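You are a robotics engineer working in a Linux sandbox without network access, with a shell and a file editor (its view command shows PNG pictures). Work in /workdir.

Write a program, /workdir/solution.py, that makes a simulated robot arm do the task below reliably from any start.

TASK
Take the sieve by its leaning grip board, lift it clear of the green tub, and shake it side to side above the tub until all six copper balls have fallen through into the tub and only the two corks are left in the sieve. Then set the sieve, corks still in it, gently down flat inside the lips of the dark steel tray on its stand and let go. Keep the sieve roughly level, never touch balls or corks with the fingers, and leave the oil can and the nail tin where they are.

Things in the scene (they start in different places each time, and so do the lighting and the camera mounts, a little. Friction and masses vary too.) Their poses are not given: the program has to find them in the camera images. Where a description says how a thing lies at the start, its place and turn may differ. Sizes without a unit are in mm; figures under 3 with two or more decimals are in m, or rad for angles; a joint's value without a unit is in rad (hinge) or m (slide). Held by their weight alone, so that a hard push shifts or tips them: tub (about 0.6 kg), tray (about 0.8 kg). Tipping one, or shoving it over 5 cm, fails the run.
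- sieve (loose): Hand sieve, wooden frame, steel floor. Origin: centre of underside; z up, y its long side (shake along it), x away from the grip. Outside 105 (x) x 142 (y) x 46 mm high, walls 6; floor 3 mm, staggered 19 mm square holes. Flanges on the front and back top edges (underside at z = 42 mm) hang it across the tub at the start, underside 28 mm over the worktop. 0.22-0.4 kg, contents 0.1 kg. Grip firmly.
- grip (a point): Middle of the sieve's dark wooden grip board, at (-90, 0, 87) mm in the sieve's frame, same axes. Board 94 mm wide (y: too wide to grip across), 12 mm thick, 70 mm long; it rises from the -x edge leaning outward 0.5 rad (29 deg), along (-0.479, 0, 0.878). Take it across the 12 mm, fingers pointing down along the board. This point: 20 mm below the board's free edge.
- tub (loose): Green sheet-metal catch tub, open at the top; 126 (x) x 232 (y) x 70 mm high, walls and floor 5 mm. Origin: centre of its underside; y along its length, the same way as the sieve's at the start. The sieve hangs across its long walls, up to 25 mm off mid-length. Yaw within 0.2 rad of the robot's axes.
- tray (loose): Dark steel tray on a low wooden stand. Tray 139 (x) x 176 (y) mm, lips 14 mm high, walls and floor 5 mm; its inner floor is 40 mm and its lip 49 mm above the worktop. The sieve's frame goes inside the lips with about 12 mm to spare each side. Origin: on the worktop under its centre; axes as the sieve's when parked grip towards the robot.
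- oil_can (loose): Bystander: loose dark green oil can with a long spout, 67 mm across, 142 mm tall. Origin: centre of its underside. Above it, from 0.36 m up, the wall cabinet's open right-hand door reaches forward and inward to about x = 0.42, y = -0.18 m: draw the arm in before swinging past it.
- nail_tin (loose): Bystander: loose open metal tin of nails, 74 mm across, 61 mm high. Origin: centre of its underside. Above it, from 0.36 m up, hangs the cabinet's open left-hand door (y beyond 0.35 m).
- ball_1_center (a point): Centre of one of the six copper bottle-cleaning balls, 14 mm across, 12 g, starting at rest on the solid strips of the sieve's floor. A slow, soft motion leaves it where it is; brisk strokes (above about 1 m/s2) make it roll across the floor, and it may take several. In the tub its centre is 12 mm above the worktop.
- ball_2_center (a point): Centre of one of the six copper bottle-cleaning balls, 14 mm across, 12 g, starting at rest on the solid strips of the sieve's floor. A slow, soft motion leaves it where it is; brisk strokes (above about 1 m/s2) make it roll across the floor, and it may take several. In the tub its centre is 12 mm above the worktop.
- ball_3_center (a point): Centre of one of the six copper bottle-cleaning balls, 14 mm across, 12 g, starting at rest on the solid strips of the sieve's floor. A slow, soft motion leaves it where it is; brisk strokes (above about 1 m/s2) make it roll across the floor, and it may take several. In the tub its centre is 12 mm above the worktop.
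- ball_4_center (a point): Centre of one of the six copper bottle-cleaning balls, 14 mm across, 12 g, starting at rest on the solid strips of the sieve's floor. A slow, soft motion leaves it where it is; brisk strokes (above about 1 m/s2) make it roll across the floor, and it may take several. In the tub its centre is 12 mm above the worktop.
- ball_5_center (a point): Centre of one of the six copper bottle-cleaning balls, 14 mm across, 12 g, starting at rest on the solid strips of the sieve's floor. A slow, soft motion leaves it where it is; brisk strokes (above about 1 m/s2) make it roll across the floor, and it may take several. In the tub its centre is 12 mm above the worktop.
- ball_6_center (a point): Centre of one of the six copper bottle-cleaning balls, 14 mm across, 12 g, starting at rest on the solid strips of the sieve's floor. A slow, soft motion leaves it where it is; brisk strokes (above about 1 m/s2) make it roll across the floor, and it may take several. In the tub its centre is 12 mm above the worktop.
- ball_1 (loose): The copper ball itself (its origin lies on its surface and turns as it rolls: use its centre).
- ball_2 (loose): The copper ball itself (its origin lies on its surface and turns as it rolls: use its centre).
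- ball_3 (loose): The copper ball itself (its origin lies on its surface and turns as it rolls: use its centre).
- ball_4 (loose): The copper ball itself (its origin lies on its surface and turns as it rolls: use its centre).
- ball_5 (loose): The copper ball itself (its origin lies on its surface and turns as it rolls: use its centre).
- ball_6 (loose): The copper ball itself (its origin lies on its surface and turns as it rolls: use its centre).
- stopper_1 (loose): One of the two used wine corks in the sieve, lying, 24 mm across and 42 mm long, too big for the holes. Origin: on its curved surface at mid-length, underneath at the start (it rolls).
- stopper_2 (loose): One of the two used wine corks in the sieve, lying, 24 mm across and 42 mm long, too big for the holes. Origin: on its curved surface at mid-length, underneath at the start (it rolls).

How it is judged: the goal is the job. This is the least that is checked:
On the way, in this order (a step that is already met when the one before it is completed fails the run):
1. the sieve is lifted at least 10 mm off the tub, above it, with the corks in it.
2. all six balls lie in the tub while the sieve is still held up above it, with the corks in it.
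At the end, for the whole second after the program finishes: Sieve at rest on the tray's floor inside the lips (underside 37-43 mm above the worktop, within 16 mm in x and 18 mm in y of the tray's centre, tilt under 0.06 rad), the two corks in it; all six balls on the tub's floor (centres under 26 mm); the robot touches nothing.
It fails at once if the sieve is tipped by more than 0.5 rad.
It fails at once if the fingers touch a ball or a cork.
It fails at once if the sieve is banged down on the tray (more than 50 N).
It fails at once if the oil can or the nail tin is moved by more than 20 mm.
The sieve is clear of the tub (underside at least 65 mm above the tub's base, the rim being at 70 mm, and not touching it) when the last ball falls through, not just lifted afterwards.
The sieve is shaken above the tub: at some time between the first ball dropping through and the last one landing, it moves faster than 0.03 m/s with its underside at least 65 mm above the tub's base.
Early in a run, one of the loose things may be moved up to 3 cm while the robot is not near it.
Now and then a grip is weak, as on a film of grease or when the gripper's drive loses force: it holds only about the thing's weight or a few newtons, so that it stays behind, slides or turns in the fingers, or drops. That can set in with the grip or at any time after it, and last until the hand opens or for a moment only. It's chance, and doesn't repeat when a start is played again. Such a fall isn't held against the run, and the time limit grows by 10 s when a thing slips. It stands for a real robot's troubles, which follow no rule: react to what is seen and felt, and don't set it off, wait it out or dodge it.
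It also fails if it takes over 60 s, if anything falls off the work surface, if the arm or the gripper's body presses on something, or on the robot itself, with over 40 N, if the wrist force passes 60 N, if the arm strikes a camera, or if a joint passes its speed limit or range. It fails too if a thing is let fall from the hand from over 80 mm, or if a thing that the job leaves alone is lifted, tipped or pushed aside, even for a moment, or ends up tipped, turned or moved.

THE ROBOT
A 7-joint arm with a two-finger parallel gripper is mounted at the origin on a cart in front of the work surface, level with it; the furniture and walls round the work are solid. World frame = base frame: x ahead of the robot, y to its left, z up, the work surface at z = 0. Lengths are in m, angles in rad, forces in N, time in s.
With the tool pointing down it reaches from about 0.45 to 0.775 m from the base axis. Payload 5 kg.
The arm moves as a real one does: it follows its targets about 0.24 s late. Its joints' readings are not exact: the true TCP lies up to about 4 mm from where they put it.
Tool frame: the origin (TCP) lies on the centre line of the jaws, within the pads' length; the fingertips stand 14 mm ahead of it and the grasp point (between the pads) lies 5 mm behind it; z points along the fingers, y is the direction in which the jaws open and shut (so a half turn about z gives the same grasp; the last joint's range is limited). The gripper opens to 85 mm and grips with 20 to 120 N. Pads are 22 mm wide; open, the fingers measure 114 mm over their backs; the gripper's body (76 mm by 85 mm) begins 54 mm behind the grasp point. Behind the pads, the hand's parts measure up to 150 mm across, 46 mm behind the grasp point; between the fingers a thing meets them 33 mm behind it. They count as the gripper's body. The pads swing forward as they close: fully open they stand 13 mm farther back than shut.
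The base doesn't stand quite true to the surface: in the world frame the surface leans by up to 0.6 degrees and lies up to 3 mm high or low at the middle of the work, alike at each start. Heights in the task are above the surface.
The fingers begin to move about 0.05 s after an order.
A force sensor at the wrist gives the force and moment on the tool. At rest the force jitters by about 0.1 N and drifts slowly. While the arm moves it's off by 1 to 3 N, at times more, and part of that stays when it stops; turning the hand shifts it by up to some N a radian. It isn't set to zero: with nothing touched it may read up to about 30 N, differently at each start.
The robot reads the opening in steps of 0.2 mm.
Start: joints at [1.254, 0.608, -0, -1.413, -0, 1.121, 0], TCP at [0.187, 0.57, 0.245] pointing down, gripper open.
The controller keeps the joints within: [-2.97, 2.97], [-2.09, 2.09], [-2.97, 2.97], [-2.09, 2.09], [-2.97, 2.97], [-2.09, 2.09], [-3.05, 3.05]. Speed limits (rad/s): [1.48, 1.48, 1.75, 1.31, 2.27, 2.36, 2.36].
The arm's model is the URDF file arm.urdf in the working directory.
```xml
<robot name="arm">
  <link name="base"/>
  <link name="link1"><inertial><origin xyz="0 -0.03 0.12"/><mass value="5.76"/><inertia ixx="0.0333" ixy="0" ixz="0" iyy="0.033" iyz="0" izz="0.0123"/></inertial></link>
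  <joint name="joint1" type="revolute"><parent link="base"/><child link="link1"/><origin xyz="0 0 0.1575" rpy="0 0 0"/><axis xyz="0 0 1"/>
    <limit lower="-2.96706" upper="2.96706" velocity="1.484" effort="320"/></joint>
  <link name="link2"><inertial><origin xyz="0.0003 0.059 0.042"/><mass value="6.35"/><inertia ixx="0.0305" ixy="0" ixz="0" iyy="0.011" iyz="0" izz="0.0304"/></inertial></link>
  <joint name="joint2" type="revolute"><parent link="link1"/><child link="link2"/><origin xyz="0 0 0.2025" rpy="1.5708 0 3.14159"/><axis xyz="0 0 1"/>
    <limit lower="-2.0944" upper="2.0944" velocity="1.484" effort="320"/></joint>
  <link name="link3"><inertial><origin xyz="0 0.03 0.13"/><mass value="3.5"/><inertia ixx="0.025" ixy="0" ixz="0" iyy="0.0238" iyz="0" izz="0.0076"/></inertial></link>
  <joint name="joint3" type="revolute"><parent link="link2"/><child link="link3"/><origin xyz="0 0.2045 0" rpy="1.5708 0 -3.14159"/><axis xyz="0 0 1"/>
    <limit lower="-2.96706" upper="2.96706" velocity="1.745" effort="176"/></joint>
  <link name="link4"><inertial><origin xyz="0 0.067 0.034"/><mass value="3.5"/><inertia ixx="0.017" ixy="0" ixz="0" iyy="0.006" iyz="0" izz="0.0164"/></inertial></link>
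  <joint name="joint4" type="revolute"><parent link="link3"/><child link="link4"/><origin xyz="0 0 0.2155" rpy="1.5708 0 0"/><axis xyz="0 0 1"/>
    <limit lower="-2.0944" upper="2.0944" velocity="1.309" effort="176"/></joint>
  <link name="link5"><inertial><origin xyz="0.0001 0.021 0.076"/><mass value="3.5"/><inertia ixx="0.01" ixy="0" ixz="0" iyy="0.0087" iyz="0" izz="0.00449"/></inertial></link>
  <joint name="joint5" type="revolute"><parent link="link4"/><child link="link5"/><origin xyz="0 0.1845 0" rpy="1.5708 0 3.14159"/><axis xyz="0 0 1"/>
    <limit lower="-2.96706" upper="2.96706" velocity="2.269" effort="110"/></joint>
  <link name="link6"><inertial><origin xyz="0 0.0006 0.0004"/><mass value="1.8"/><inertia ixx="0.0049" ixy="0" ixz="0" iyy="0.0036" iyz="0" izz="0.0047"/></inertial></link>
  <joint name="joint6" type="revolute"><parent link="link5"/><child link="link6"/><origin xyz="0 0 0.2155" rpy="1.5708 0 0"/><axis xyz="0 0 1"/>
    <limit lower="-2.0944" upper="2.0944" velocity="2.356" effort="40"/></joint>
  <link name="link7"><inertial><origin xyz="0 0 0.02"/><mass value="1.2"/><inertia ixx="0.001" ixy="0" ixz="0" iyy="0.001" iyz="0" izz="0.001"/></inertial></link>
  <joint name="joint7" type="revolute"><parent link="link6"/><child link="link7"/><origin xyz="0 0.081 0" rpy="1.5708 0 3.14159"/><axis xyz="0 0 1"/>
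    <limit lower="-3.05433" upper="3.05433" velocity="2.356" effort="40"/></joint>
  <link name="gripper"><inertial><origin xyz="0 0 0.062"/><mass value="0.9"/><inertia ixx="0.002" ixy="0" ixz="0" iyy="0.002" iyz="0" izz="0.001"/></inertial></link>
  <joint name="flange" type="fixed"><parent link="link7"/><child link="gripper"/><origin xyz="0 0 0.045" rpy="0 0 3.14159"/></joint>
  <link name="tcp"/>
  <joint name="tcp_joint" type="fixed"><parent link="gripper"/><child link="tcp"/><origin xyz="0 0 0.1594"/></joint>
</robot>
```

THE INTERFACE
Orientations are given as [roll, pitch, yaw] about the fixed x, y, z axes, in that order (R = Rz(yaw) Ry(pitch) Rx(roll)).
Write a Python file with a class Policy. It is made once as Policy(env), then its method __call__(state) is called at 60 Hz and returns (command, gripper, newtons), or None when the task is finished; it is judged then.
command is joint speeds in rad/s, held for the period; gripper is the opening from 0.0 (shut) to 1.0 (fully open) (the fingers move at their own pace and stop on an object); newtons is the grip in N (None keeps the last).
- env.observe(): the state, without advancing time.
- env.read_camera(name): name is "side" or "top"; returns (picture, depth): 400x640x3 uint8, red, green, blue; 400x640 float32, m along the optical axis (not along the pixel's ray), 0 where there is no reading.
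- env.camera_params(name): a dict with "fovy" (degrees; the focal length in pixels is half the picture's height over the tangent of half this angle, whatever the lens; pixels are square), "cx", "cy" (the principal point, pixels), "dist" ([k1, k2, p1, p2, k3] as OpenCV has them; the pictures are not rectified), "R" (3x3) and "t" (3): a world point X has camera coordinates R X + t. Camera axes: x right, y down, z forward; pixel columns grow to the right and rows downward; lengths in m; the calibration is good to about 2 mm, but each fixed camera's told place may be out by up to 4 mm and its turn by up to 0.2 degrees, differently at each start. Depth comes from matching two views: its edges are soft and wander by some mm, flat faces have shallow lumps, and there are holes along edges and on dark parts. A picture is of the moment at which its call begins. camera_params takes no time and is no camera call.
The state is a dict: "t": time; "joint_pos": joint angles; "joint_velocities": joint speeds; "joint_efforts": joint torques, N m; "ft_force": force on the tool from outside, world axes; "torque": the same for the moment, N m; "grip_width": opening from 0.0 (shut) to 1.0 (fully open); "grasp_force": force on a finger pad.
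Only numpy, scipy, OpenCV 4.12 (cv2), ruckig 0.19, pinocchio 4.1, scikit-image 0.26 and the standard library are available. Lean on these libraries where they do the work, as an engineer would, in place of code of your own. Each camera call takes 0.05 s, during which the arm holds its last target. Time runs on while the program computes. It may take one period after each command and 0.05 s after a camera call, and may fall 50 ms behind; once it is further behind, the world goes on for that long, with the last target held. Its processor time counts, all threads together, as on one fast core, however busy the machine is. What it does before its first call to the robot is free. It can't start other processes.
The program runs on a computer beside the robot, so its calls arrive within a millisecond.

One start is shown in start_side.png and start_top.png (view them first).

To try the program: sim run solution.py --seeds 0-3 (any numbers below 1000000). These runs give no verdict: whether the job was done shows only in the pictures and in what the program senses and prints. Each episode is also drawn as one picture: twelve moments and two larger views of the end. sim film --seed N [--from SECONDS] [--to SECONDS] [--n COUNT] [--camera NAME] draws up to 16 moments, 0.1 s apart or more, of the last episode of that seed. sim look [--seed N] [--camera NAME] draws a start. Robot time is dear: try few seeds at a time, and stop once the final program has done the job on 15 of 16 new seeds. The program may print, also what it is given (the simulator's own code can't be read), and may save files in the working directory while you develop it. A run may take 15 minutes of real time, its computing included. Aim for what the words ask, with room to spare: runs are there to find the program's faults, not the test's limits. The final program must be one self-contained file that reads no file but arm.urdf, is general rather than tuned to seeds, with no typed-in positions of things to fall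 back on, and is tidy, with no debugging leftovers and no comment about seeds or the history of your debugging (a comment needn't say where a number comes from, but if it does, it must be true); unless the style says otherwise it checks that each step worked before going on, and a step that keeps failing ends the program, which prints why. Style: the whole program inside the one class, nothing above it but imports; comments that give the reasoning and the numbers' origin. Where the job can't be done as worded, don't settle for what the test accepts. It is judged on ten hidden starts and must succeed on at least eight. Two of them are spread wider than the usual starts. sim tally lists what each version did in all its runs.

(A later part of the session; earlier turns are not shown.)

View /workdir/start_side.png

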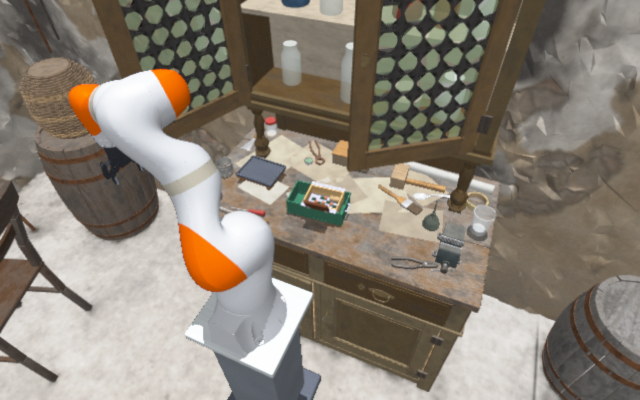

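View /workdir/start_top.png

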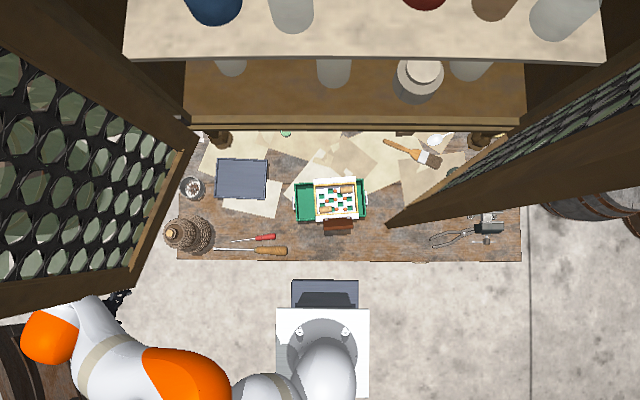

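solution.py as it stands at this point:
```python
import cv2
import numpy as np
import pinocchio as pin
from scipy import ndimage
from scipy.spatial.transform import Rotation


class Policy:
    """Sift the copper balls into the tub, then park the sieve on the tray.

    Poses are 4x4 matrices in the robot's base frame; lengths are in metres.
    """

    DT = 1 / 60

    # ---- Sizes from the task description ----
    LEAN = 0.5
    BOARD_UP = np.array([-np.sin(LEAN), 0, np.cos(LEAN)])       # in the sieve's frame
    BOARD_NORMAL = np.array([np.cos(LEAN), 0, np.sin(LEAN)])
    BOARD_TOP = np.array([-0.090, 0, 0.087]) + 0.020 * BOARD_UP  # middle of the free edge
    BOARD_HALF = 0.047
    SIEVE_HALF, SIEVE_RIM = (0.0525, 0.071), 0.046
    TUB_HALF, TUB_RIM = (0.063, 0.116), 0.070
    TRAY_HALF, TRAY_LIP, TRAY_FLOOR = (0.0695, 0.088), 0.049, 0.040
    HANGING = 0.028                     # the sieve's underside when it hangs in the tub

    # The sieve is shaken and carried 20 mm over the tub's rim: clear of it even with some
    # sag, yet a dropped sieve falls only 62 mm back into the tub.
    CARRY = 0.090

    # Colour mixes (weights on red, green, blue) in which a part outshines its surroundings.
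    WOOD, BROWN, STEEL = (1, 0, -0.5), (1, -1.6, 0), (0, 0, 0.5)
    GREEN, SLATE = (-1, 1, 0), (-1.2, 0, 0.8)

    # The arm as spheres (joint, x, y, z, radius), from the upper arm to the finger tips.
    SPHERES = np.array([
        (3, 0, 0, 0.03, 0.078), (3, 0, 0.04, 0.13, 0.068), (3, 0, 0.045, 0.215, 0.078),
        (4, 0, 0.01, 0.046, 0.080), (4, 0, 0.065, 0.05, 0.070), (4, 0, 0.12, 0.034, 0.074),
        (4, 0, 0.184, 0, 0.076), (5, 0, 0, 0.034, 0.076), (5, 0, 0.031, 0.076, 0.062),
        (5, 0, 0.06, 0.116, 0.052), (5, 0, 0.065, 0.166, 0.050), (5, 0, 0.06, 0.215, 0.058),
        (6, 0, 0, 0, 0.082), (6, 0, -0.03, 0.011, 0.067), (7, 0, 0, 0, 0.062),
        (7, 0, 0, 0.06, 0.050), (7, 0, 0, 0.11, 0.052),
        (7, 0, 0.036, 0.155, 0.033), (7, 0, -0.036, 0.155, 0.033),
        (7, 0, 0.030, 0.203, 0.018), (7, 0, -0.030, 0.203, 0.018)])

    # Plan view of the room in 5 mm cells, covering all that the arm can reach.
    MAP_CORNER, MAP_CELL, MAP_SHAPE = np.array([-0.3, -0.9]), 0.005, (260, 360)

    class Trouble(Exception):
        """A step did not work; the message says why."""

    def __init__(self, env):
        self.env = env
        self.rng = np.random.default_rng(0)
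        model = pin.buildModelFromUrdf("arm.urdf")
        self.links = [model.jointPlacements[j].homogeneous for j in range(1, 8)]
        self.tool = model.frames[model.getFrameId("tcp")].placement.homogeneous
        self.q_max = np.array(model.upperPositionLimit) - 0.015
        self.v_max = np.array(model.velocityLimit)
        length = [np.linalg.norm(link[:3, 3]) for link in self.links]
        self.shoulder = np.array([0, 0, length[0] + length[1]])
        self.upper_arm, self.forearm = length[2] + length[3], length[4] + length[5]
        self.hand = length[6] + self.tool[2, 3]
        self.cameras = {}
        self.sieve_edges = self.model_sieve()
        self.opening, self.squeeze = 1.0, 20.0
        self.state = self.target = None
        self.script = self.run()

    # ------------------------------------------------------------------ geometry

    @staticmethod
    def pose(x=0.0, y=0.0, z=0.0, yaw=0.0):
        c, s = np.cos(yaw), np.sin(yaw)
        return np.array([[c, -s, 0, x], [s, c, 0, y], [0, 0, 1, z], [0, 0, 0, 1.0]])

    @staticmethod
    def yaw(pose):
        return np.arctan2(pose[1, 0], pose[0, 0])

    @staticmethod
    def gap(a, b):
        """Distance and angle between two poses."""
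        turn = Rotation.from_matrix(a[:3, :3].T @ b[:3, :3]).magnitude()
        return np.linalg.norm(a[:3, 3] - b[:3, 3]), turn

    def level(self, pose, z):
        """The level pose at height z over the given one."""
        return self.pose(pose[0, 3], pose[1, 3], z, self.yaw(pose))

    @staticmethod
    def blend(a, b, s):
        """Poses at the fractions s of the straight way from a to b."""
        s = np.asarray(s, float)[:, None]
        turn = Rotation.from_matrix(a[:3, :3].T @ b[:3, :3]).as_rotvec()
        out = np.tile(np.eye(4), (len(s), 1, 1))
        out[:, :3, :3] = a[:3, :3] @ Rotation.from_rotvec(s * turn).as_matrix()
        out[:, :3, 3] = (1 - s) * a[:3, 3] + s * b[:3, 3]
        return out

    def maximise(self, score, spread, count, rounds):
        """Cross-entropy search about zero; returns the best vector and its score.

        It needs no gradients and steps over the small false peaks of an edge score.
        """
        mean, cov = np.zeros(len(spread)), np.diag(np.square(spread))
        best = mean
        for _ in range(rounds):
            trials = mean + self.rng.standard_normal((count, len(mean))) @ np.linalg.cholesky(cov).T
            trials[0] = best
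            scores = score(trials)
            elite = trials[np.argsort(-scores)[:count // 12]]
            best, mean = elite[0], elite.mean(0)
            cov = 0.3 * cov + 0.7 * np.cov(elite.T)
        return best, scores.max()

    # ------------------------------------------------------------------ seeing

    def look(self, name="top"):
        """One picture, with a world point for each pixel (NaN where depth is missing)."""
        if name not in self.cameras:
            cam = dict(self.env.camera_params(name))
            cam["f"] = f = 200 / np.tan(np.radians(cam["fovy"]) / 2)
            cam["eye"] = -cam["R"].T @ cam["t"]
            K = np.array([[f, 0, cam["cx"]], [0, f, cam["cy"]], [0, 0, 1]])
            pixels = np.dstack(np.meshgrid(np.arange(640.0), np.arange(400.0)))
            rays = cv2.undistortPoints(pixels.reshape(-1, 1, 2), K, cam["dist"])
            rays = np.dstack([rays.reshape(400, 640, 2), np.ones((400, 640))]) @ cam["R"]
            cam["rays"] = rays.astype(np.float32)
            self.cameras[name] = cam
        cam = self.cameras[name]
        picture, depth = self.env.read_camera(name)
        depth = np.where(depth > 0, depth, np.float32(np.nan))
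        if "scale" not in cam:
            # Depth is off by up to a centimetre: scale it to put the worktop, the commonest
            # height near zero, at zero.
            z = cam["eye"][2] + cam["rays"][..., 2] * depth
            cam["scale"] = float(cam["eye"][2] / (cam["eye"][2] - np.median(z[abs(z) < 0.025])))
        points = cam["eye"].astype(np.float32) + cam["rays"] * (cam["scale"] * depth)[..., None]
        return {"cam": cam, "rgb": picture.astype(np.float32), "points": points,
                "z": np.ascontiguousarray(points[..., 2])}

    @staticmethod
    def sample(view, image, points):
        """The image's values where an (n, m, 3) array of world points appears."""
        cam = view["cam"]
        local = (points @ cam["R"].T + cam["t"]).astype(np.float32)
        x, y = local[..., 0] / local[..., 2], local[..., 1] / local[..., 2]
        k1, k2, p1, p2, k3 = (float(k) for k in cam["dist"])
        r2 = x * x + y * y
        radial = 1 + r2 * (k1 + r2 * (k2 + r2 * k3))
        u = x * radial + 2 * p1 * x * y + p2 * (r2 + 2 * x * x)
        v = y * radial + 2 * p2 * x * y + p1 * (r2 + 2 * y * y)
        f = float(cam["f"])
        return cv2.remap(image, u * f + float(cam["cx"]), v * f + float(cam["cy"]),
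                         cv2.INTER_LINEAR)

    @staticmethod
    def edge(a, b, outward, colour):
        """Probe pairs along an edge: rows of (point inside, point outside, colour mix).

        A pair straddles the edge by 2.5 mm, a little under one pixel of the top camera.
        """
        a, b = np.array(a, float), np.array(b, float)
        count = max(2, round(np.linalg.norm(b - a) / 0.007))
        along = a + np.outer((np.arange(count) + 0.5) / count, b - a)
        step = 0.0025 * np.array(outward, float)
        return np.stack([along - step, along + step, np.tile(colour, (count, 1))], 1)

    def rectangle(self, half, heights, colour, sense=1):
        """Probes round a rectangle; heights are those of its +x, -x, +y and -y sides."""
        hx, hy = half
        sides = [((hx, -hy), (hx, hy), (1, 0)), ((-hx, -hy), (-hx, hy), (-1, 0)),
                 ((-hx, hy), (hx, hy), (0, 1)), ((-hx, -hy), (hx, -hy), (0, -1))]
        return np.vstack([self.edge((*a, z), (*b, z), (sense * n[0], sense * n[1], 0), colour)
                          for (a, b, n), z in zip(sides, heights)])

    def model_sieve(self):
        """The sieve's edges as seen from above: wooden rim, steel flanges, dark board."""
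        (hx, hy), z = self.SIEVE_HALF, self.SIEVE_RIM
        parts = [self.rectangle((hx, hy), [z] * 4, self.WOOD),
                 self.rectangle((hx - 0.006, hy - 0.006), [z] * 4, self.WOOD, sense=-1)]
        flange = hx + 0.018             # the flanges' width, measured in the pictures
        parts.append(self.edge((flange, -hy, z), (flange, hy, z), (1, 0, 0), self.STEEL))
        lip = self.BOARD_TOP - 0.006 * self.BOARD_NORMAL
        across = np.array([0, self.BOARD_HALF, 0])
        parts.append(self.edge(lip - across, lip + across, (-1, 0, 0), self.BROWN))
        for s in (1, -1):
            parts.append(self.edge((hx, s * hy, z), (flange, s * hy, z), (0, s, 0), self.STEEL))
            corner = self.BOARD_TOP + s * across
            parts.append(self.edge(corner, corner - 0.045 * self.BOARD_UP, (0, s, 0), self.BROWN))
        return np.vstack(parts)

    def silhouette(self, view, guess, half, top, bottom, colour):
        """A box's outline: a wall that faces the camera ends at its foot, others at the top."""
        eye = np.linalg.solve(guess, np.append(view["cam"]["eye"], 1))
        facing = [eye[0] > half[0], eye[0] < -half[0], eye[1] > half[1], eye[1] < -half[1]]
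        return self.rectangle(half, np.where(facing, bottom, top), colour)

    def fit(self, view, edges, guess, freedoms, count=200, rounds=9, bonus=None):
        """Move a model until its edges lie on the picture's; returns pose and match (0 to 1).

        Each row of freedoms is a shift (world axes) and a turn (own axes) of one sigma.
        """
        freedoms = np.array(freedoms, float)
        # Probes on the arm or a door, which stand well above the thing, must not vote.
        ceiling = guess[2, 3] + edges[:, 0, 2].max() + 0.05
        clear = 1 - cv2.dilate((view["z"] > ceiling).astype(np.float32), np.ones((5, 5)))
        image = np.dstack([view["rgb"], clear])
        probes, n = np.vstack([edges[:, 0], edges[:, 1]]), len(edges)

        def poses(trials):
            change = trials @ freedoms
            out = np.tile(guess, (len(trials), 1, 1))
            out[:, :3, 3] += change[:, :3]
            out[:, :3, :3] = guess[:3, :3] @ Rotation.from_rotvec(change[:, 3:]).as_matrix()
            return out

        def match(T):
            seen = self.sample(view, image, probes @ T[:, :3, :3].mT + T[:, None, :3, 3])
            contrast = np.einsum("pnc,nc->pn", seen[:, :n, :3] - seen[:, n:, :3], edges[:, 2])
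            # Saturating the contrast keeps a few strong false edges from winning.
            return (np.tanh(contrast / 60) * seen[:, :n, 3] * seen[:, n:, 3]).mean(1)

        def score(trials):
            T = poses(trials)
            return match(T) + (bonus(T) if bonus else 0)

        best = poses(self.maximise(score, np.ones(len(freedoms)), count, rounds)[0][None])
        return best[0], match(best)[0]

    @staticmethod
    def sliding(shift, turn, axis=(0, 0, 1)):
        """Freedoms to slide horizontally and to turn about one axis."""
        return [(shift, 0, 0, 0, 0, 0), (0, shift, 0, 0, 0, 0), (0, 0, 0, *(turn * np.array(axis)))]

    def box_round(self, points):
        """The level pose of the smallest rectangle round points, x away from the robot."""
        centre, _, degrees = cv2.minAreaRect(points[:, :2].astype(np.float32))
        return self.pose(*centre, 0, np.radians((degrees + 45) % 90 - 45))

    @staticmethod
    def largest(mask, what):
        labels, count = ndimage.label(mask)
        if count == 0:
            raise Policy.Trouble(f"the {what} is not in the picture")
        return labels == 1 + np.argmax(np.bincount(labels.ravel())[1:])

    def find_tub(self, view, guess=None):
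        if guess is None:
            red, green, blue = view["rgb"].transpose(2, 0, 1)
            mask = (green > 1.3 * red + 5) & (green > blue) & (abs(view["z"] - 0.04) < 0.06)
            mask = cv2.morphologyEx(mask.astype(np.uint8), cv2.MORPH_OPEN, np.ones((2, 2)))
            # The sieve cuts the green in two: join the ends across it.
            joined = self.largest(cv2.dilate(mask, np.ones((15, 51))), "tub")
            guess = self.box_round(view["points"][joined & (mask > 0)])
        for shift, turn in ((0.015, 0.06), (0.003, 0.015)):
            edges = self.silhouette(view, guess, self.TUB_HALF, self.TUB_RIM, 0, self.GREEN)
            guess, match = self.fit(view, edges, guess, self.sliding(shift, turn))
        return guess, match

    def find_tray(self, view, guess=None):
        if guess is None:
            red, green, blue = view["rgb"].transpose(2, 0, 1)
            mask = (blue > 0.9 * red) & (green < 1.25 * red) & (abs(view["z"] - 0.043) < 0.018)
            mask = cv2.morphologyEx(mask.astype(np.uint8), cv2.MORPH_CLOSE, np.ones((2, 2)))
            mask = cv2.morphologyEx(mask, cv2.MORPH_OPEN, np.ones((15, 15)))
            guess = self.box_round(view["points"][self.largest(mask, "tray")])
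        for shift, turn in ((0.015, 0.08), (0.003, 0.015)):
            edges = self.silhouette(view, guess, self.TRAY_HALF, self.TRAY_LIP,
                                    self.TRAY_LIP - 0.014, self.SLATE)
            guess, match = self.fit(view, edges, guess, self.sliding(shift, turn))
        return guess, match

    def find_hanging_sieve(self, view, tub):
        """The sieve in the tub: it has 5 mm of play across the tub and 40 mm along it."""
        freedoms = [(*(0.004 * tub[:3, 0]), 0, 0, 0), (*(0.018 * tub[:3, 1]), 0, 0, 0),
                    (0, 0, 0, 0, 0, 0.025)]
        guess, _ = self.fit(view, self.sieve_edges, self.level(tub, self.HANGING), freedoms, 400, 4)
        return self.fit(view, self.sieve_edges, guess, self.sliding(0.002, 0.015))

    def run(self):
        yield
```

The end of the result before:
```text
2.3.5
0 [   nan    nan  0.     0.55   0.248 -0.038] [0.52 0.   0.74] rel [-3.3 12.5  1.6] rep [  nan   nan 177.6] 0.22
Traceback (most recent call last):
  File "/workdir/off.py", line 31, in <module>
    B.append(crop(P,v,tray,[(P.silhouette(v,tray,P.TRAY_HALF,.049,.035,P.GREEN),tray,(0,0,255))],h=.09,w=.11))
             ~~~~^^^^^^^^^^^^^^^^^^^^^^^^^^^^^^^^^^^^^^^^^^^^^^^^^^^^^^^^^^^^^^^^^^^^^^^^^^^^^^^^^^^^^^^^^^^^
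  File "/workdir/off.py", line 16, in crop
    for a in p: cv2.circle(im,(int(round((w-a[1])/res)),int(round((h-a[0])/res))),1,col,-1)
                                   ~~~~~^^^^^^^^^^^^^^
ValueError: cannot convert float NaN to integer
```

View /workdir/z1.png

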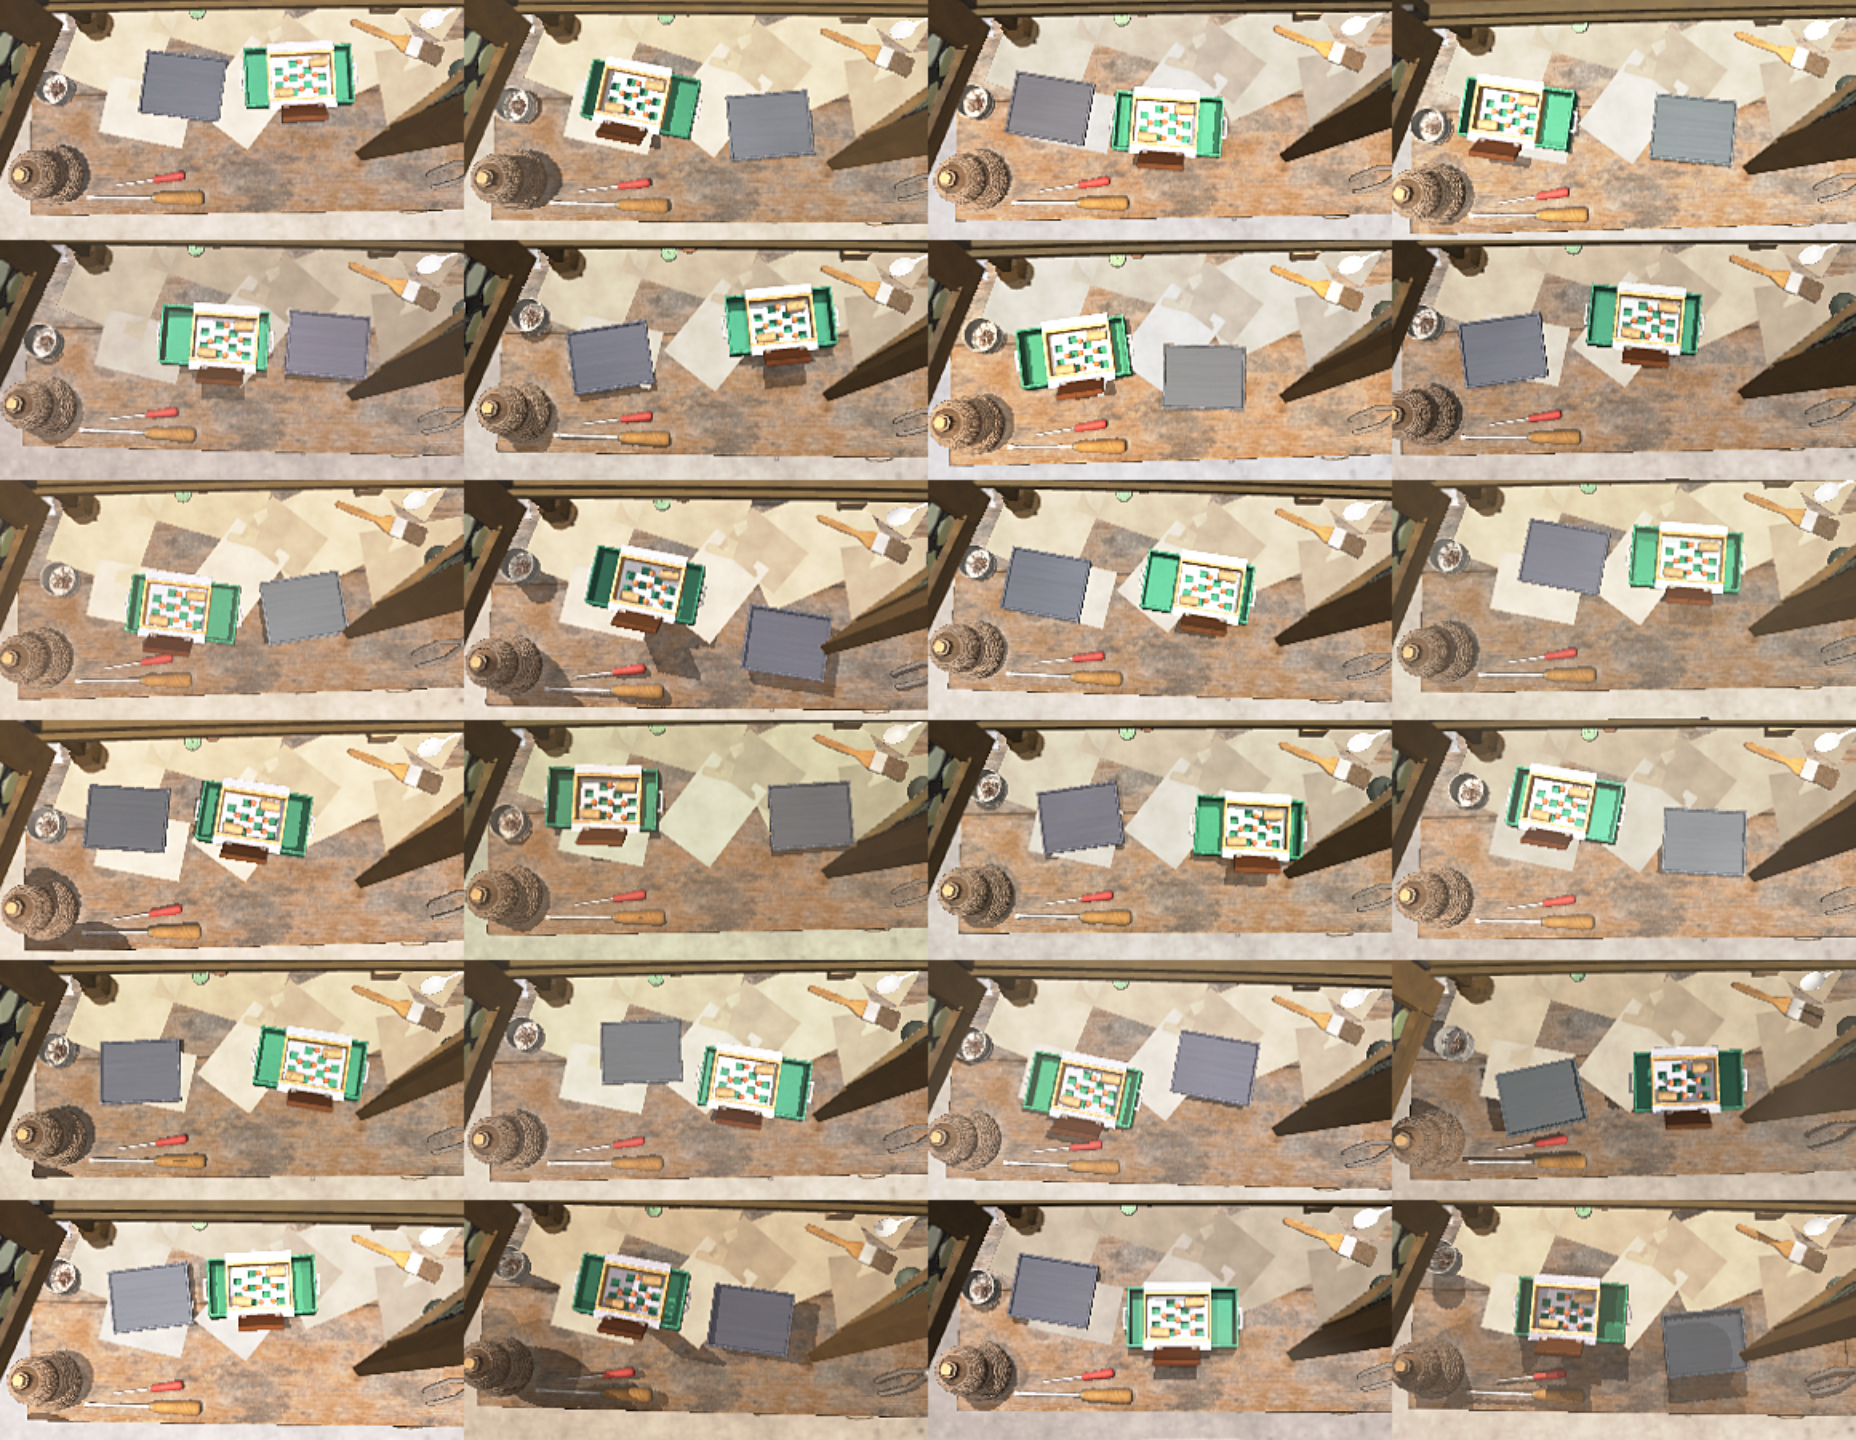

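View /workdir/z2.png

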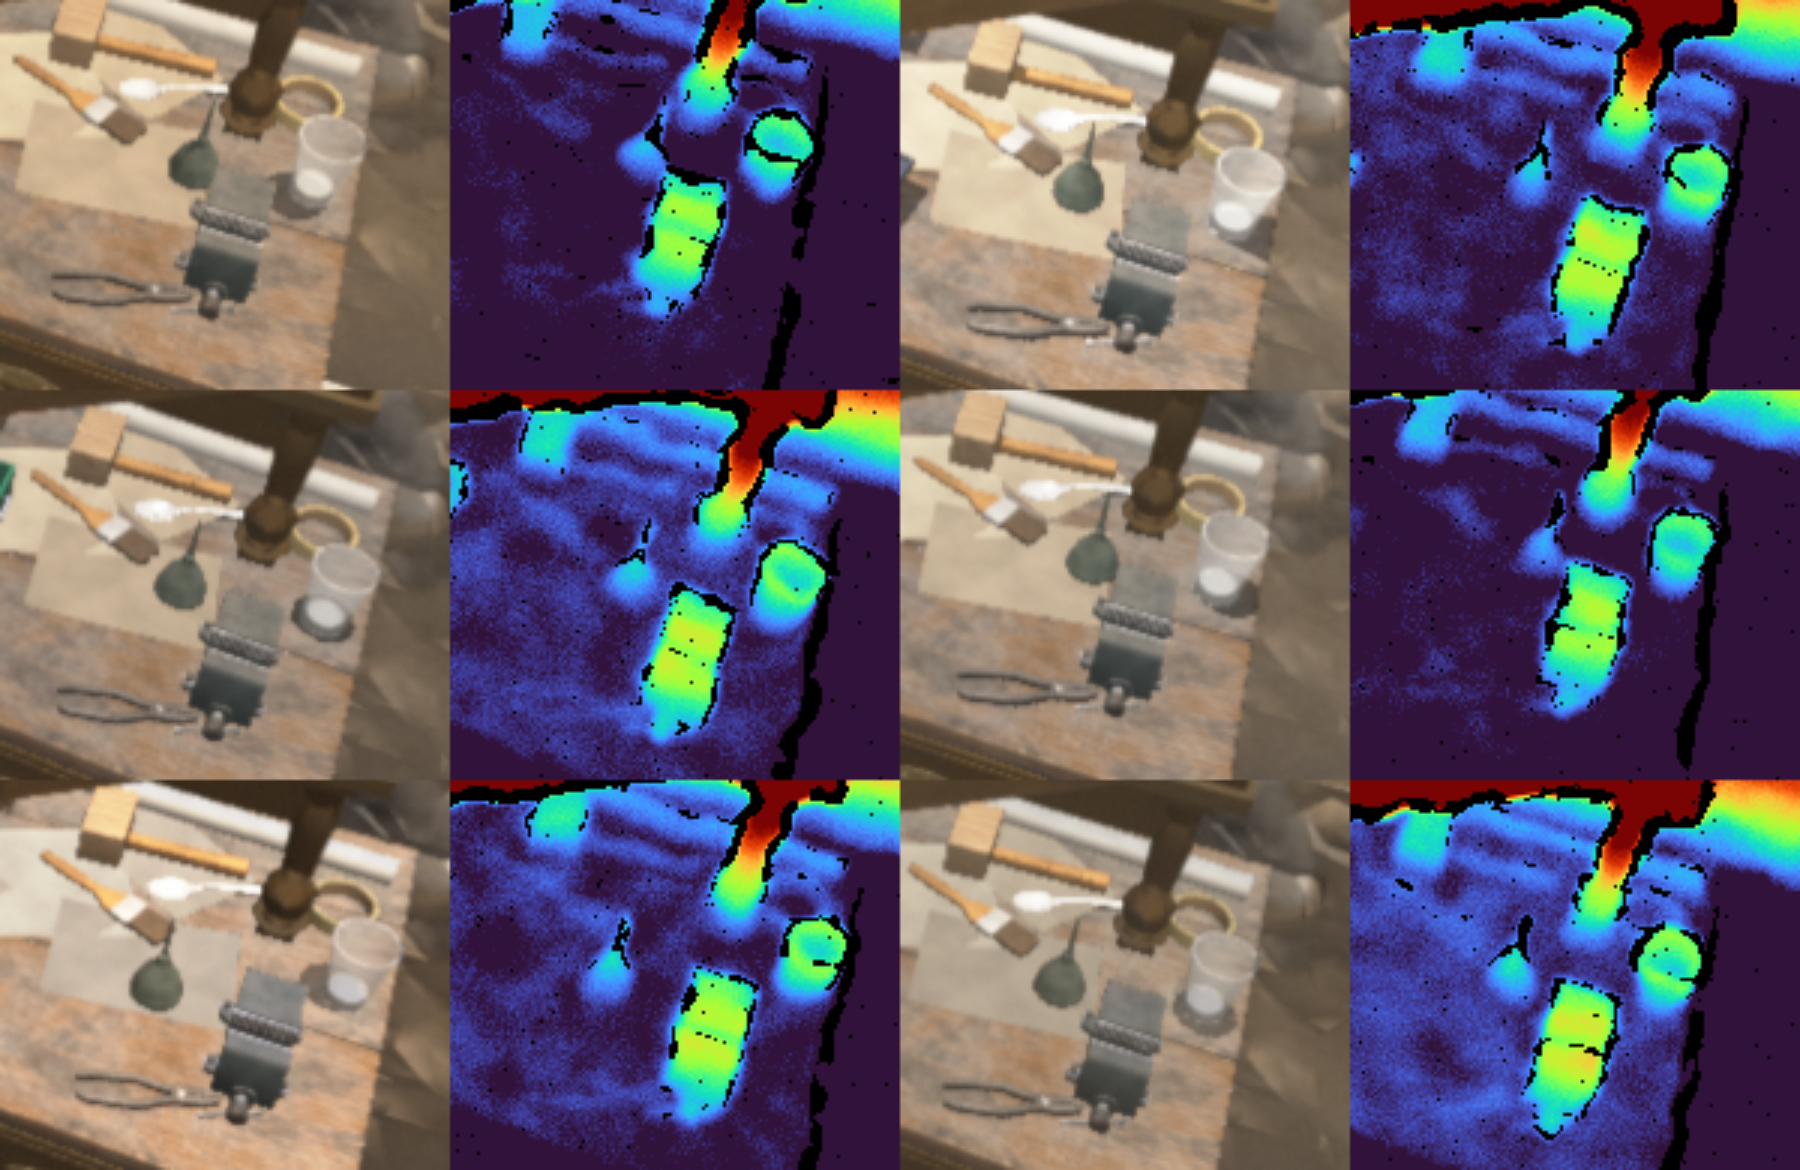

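```bash
cd /workdir; python3 - <<'E'
s=open('part1.py').read()
s=s.replace("""        centre, _, degrees = cv2.minAreaRect(points[:, :2].astype(np.float32))""","""        centre, _, degrees = cv2.minAreaRect(points[np.isfinite(points[:, 0]), :2])""")
open('part1.py','w').write(s)
E
cat part1.py part2.py > solution.py; OMP_NUM_THREADS=1 python3 off.py
```

```text
0 [ 0.593  0.003  0.176  0.55   0.248 -0.038] [0.52 0.77 0.74] rel [-3.3 12.5  1.9] rep [0.5 0.1 0.3] 0.25
1 [ 0.612  0.196 -0.156  0.505 -0.143 -0.178] [0.34 0.7  0.69] rel [ -0.7  -2.8 -10. ] rep [0.2 0.1 1.7] 0.24
2 [ 0.607 -0.09   0.027  0.59   0.159 -0.142] [0.5  0.7  0.61] rel [-2.2 -4.6  9.4] rep [0.1 0.1 0.5] 0.25
3 [ 0.577  0.182 -0.196  0.521 -0.092  0.095] [0.44 0.76 0.69] rel [ 1.6 13.3 -0.9] rep [0.1 0.1 1.5] 0.26
4 [ 0.515  0.031 -0.091  0.555  0.288 -0.179] [0.57 0.73 0.59] rel [1.7 7.7 1.3] rep [0.2 0.1 1.9] 0.24
5 [ 0.561  0.264 -0.172  0.515 -0.106 -0.134] [0.5  0.77 0.57] rel [-1.1 20.1 -2.5] rep [0.1 0.1 1.7] 0.25
6 [ 0.56   0.081 -0.045  0.547 -0.162 -0.071] [0.55 0.58 0.66] rel [ -4.2 -22.8  -2.3] rep [0.1 0.1 1.2] 0.25
7 [ 0.617 -0.112  0.108  0.526  0.254  0.172] [0.49 0.68 0.72] rel [-8.7 -0.4  3.8] rep [0.  0.1 0.9] 0.24
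8 [ 0.548  0.228  0.115  0.488 -0.052 -0.055] [0.46 0.67 0.57] rel [  0.1 -15.9  -1.3] rep [0.1 0.1 1.5] 0.25
9 [ 0.595 -0.017 -0.11   0.534  0.282  0.135] [0.49 0.79 0.75] rel [ -1.  -10.    4.4] rep [0.3 0.  2.4] 0.25
10 [ 0.5    0.135 -0.137  0.496 -0.122  0.132] [0.49 0.58 0.66] rel [ 2.4 14.7 -5.3] rep [0.1 0.1 2.6] 0.25
11 [ 0.567  0.162 -0.192  0.448 -0.137 -0.149] [0.38 0.56 0.73] rel [ 0.6 -9.3  3.5] rep [0.  0.2 2.9] 0.25
12 [ 0.551 -0.035 -0.135  0.548  0.296 -0.16 ] [0.53 0.82 0.65] rel [  0.5 -24.6   6. ] rep [0.1 0.1 1.9] 0.24
13 [ 0.591 -0.075 -0.104  0.603  0.184 -0.205] [0.49 0.69 0.7 ] rel [  1.5 -10.6   3.7] rep [0.1 0.  1.3] 0.24
14 [ 0.581  0.006 -0.185  0.589  0.279 -0.092] [0.51 0.79 0.72] rel [1.9 6.6 3.9] rep [0.1 0.1 1.4] 0.25
15 [ 0.599  0.247 -0.045  0.552 -0.189  0.036] [0.32 0.6  0.8 ] rel [ -4.7 -11.4  -9.8] rep [0.1 0.1 0.2] 0.25
16 [ 0.542 -0.137 -0.038  0.562  0.227  0.144] [0.48 0.69 0.71] rel [  1.6 -15.   12.4] rep [ 3.8  0.4 33.8] 0.25
17 [ 0.596  0.182 -0.17   0.514 -0.11  -0.066] [0.35 0.7  0.68] rel [  1.1  13.4 -14.7] rep [0.1 0.3 3.8] 0.25
18 [ 0.557 -0.103 -0.174  0.544  0.265  0.033] [0.51 0.75 0.72] rel [-1.7 -9.   3.8] rep [0.2 0.1 2.8] 0.25
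19 [ 0.517 -0.075 -0.175  0.591  0.169  0.027] [0.52 0.66 0.66] rel [ 1.3 21.9  1.3] rep [0.1 0.1 0.6] 0.25
20 [ 0.517  0.208 -0.161  0.571 -0.076 -0.158] [0.42 0.64 0.68] rel [  0.6 -16.1  -5.9] rep [0.1 0.3 3.1] 0.25
21 [ 0.514 -0.106  0.007  0.485  0.208  0.196] [0.52 0.66 0.75] rel [-0.5  7.2  3.7] rep [0.1 0.1 1. ] 0.25
22 [ 0.612 -0.009  0.059  0.585  0.232  0.135] [0.5  0.62 0.56] rel [-0.9  5.5  3.9] rep [0.  0.1 2. ] 0.25
23 [ 0.571  0.171 -0.159  0.516 -0.088 -0.114] [0.44 0.65 0.83] rel [-0.6 -5.8  0.4] rep [0.1 0.1 0.9] 0.25
24 [ 0.512  0.019  0.001  0.568  0.297 -0.168] [0.56 0.76 0.61] rel [-0.1 10.9 -0.1] rep [0.  0.1 0.1] 0.25
25 [ 0.529  0.148 -0.052  0.465 -0.138  0.114] [0.44 0.51 0.69] rel [-2.5 12.1  2.3] rep [0.1 0.1 0.5] 0.25
```

View /workdir/z1.png

View /workdir/z2.png

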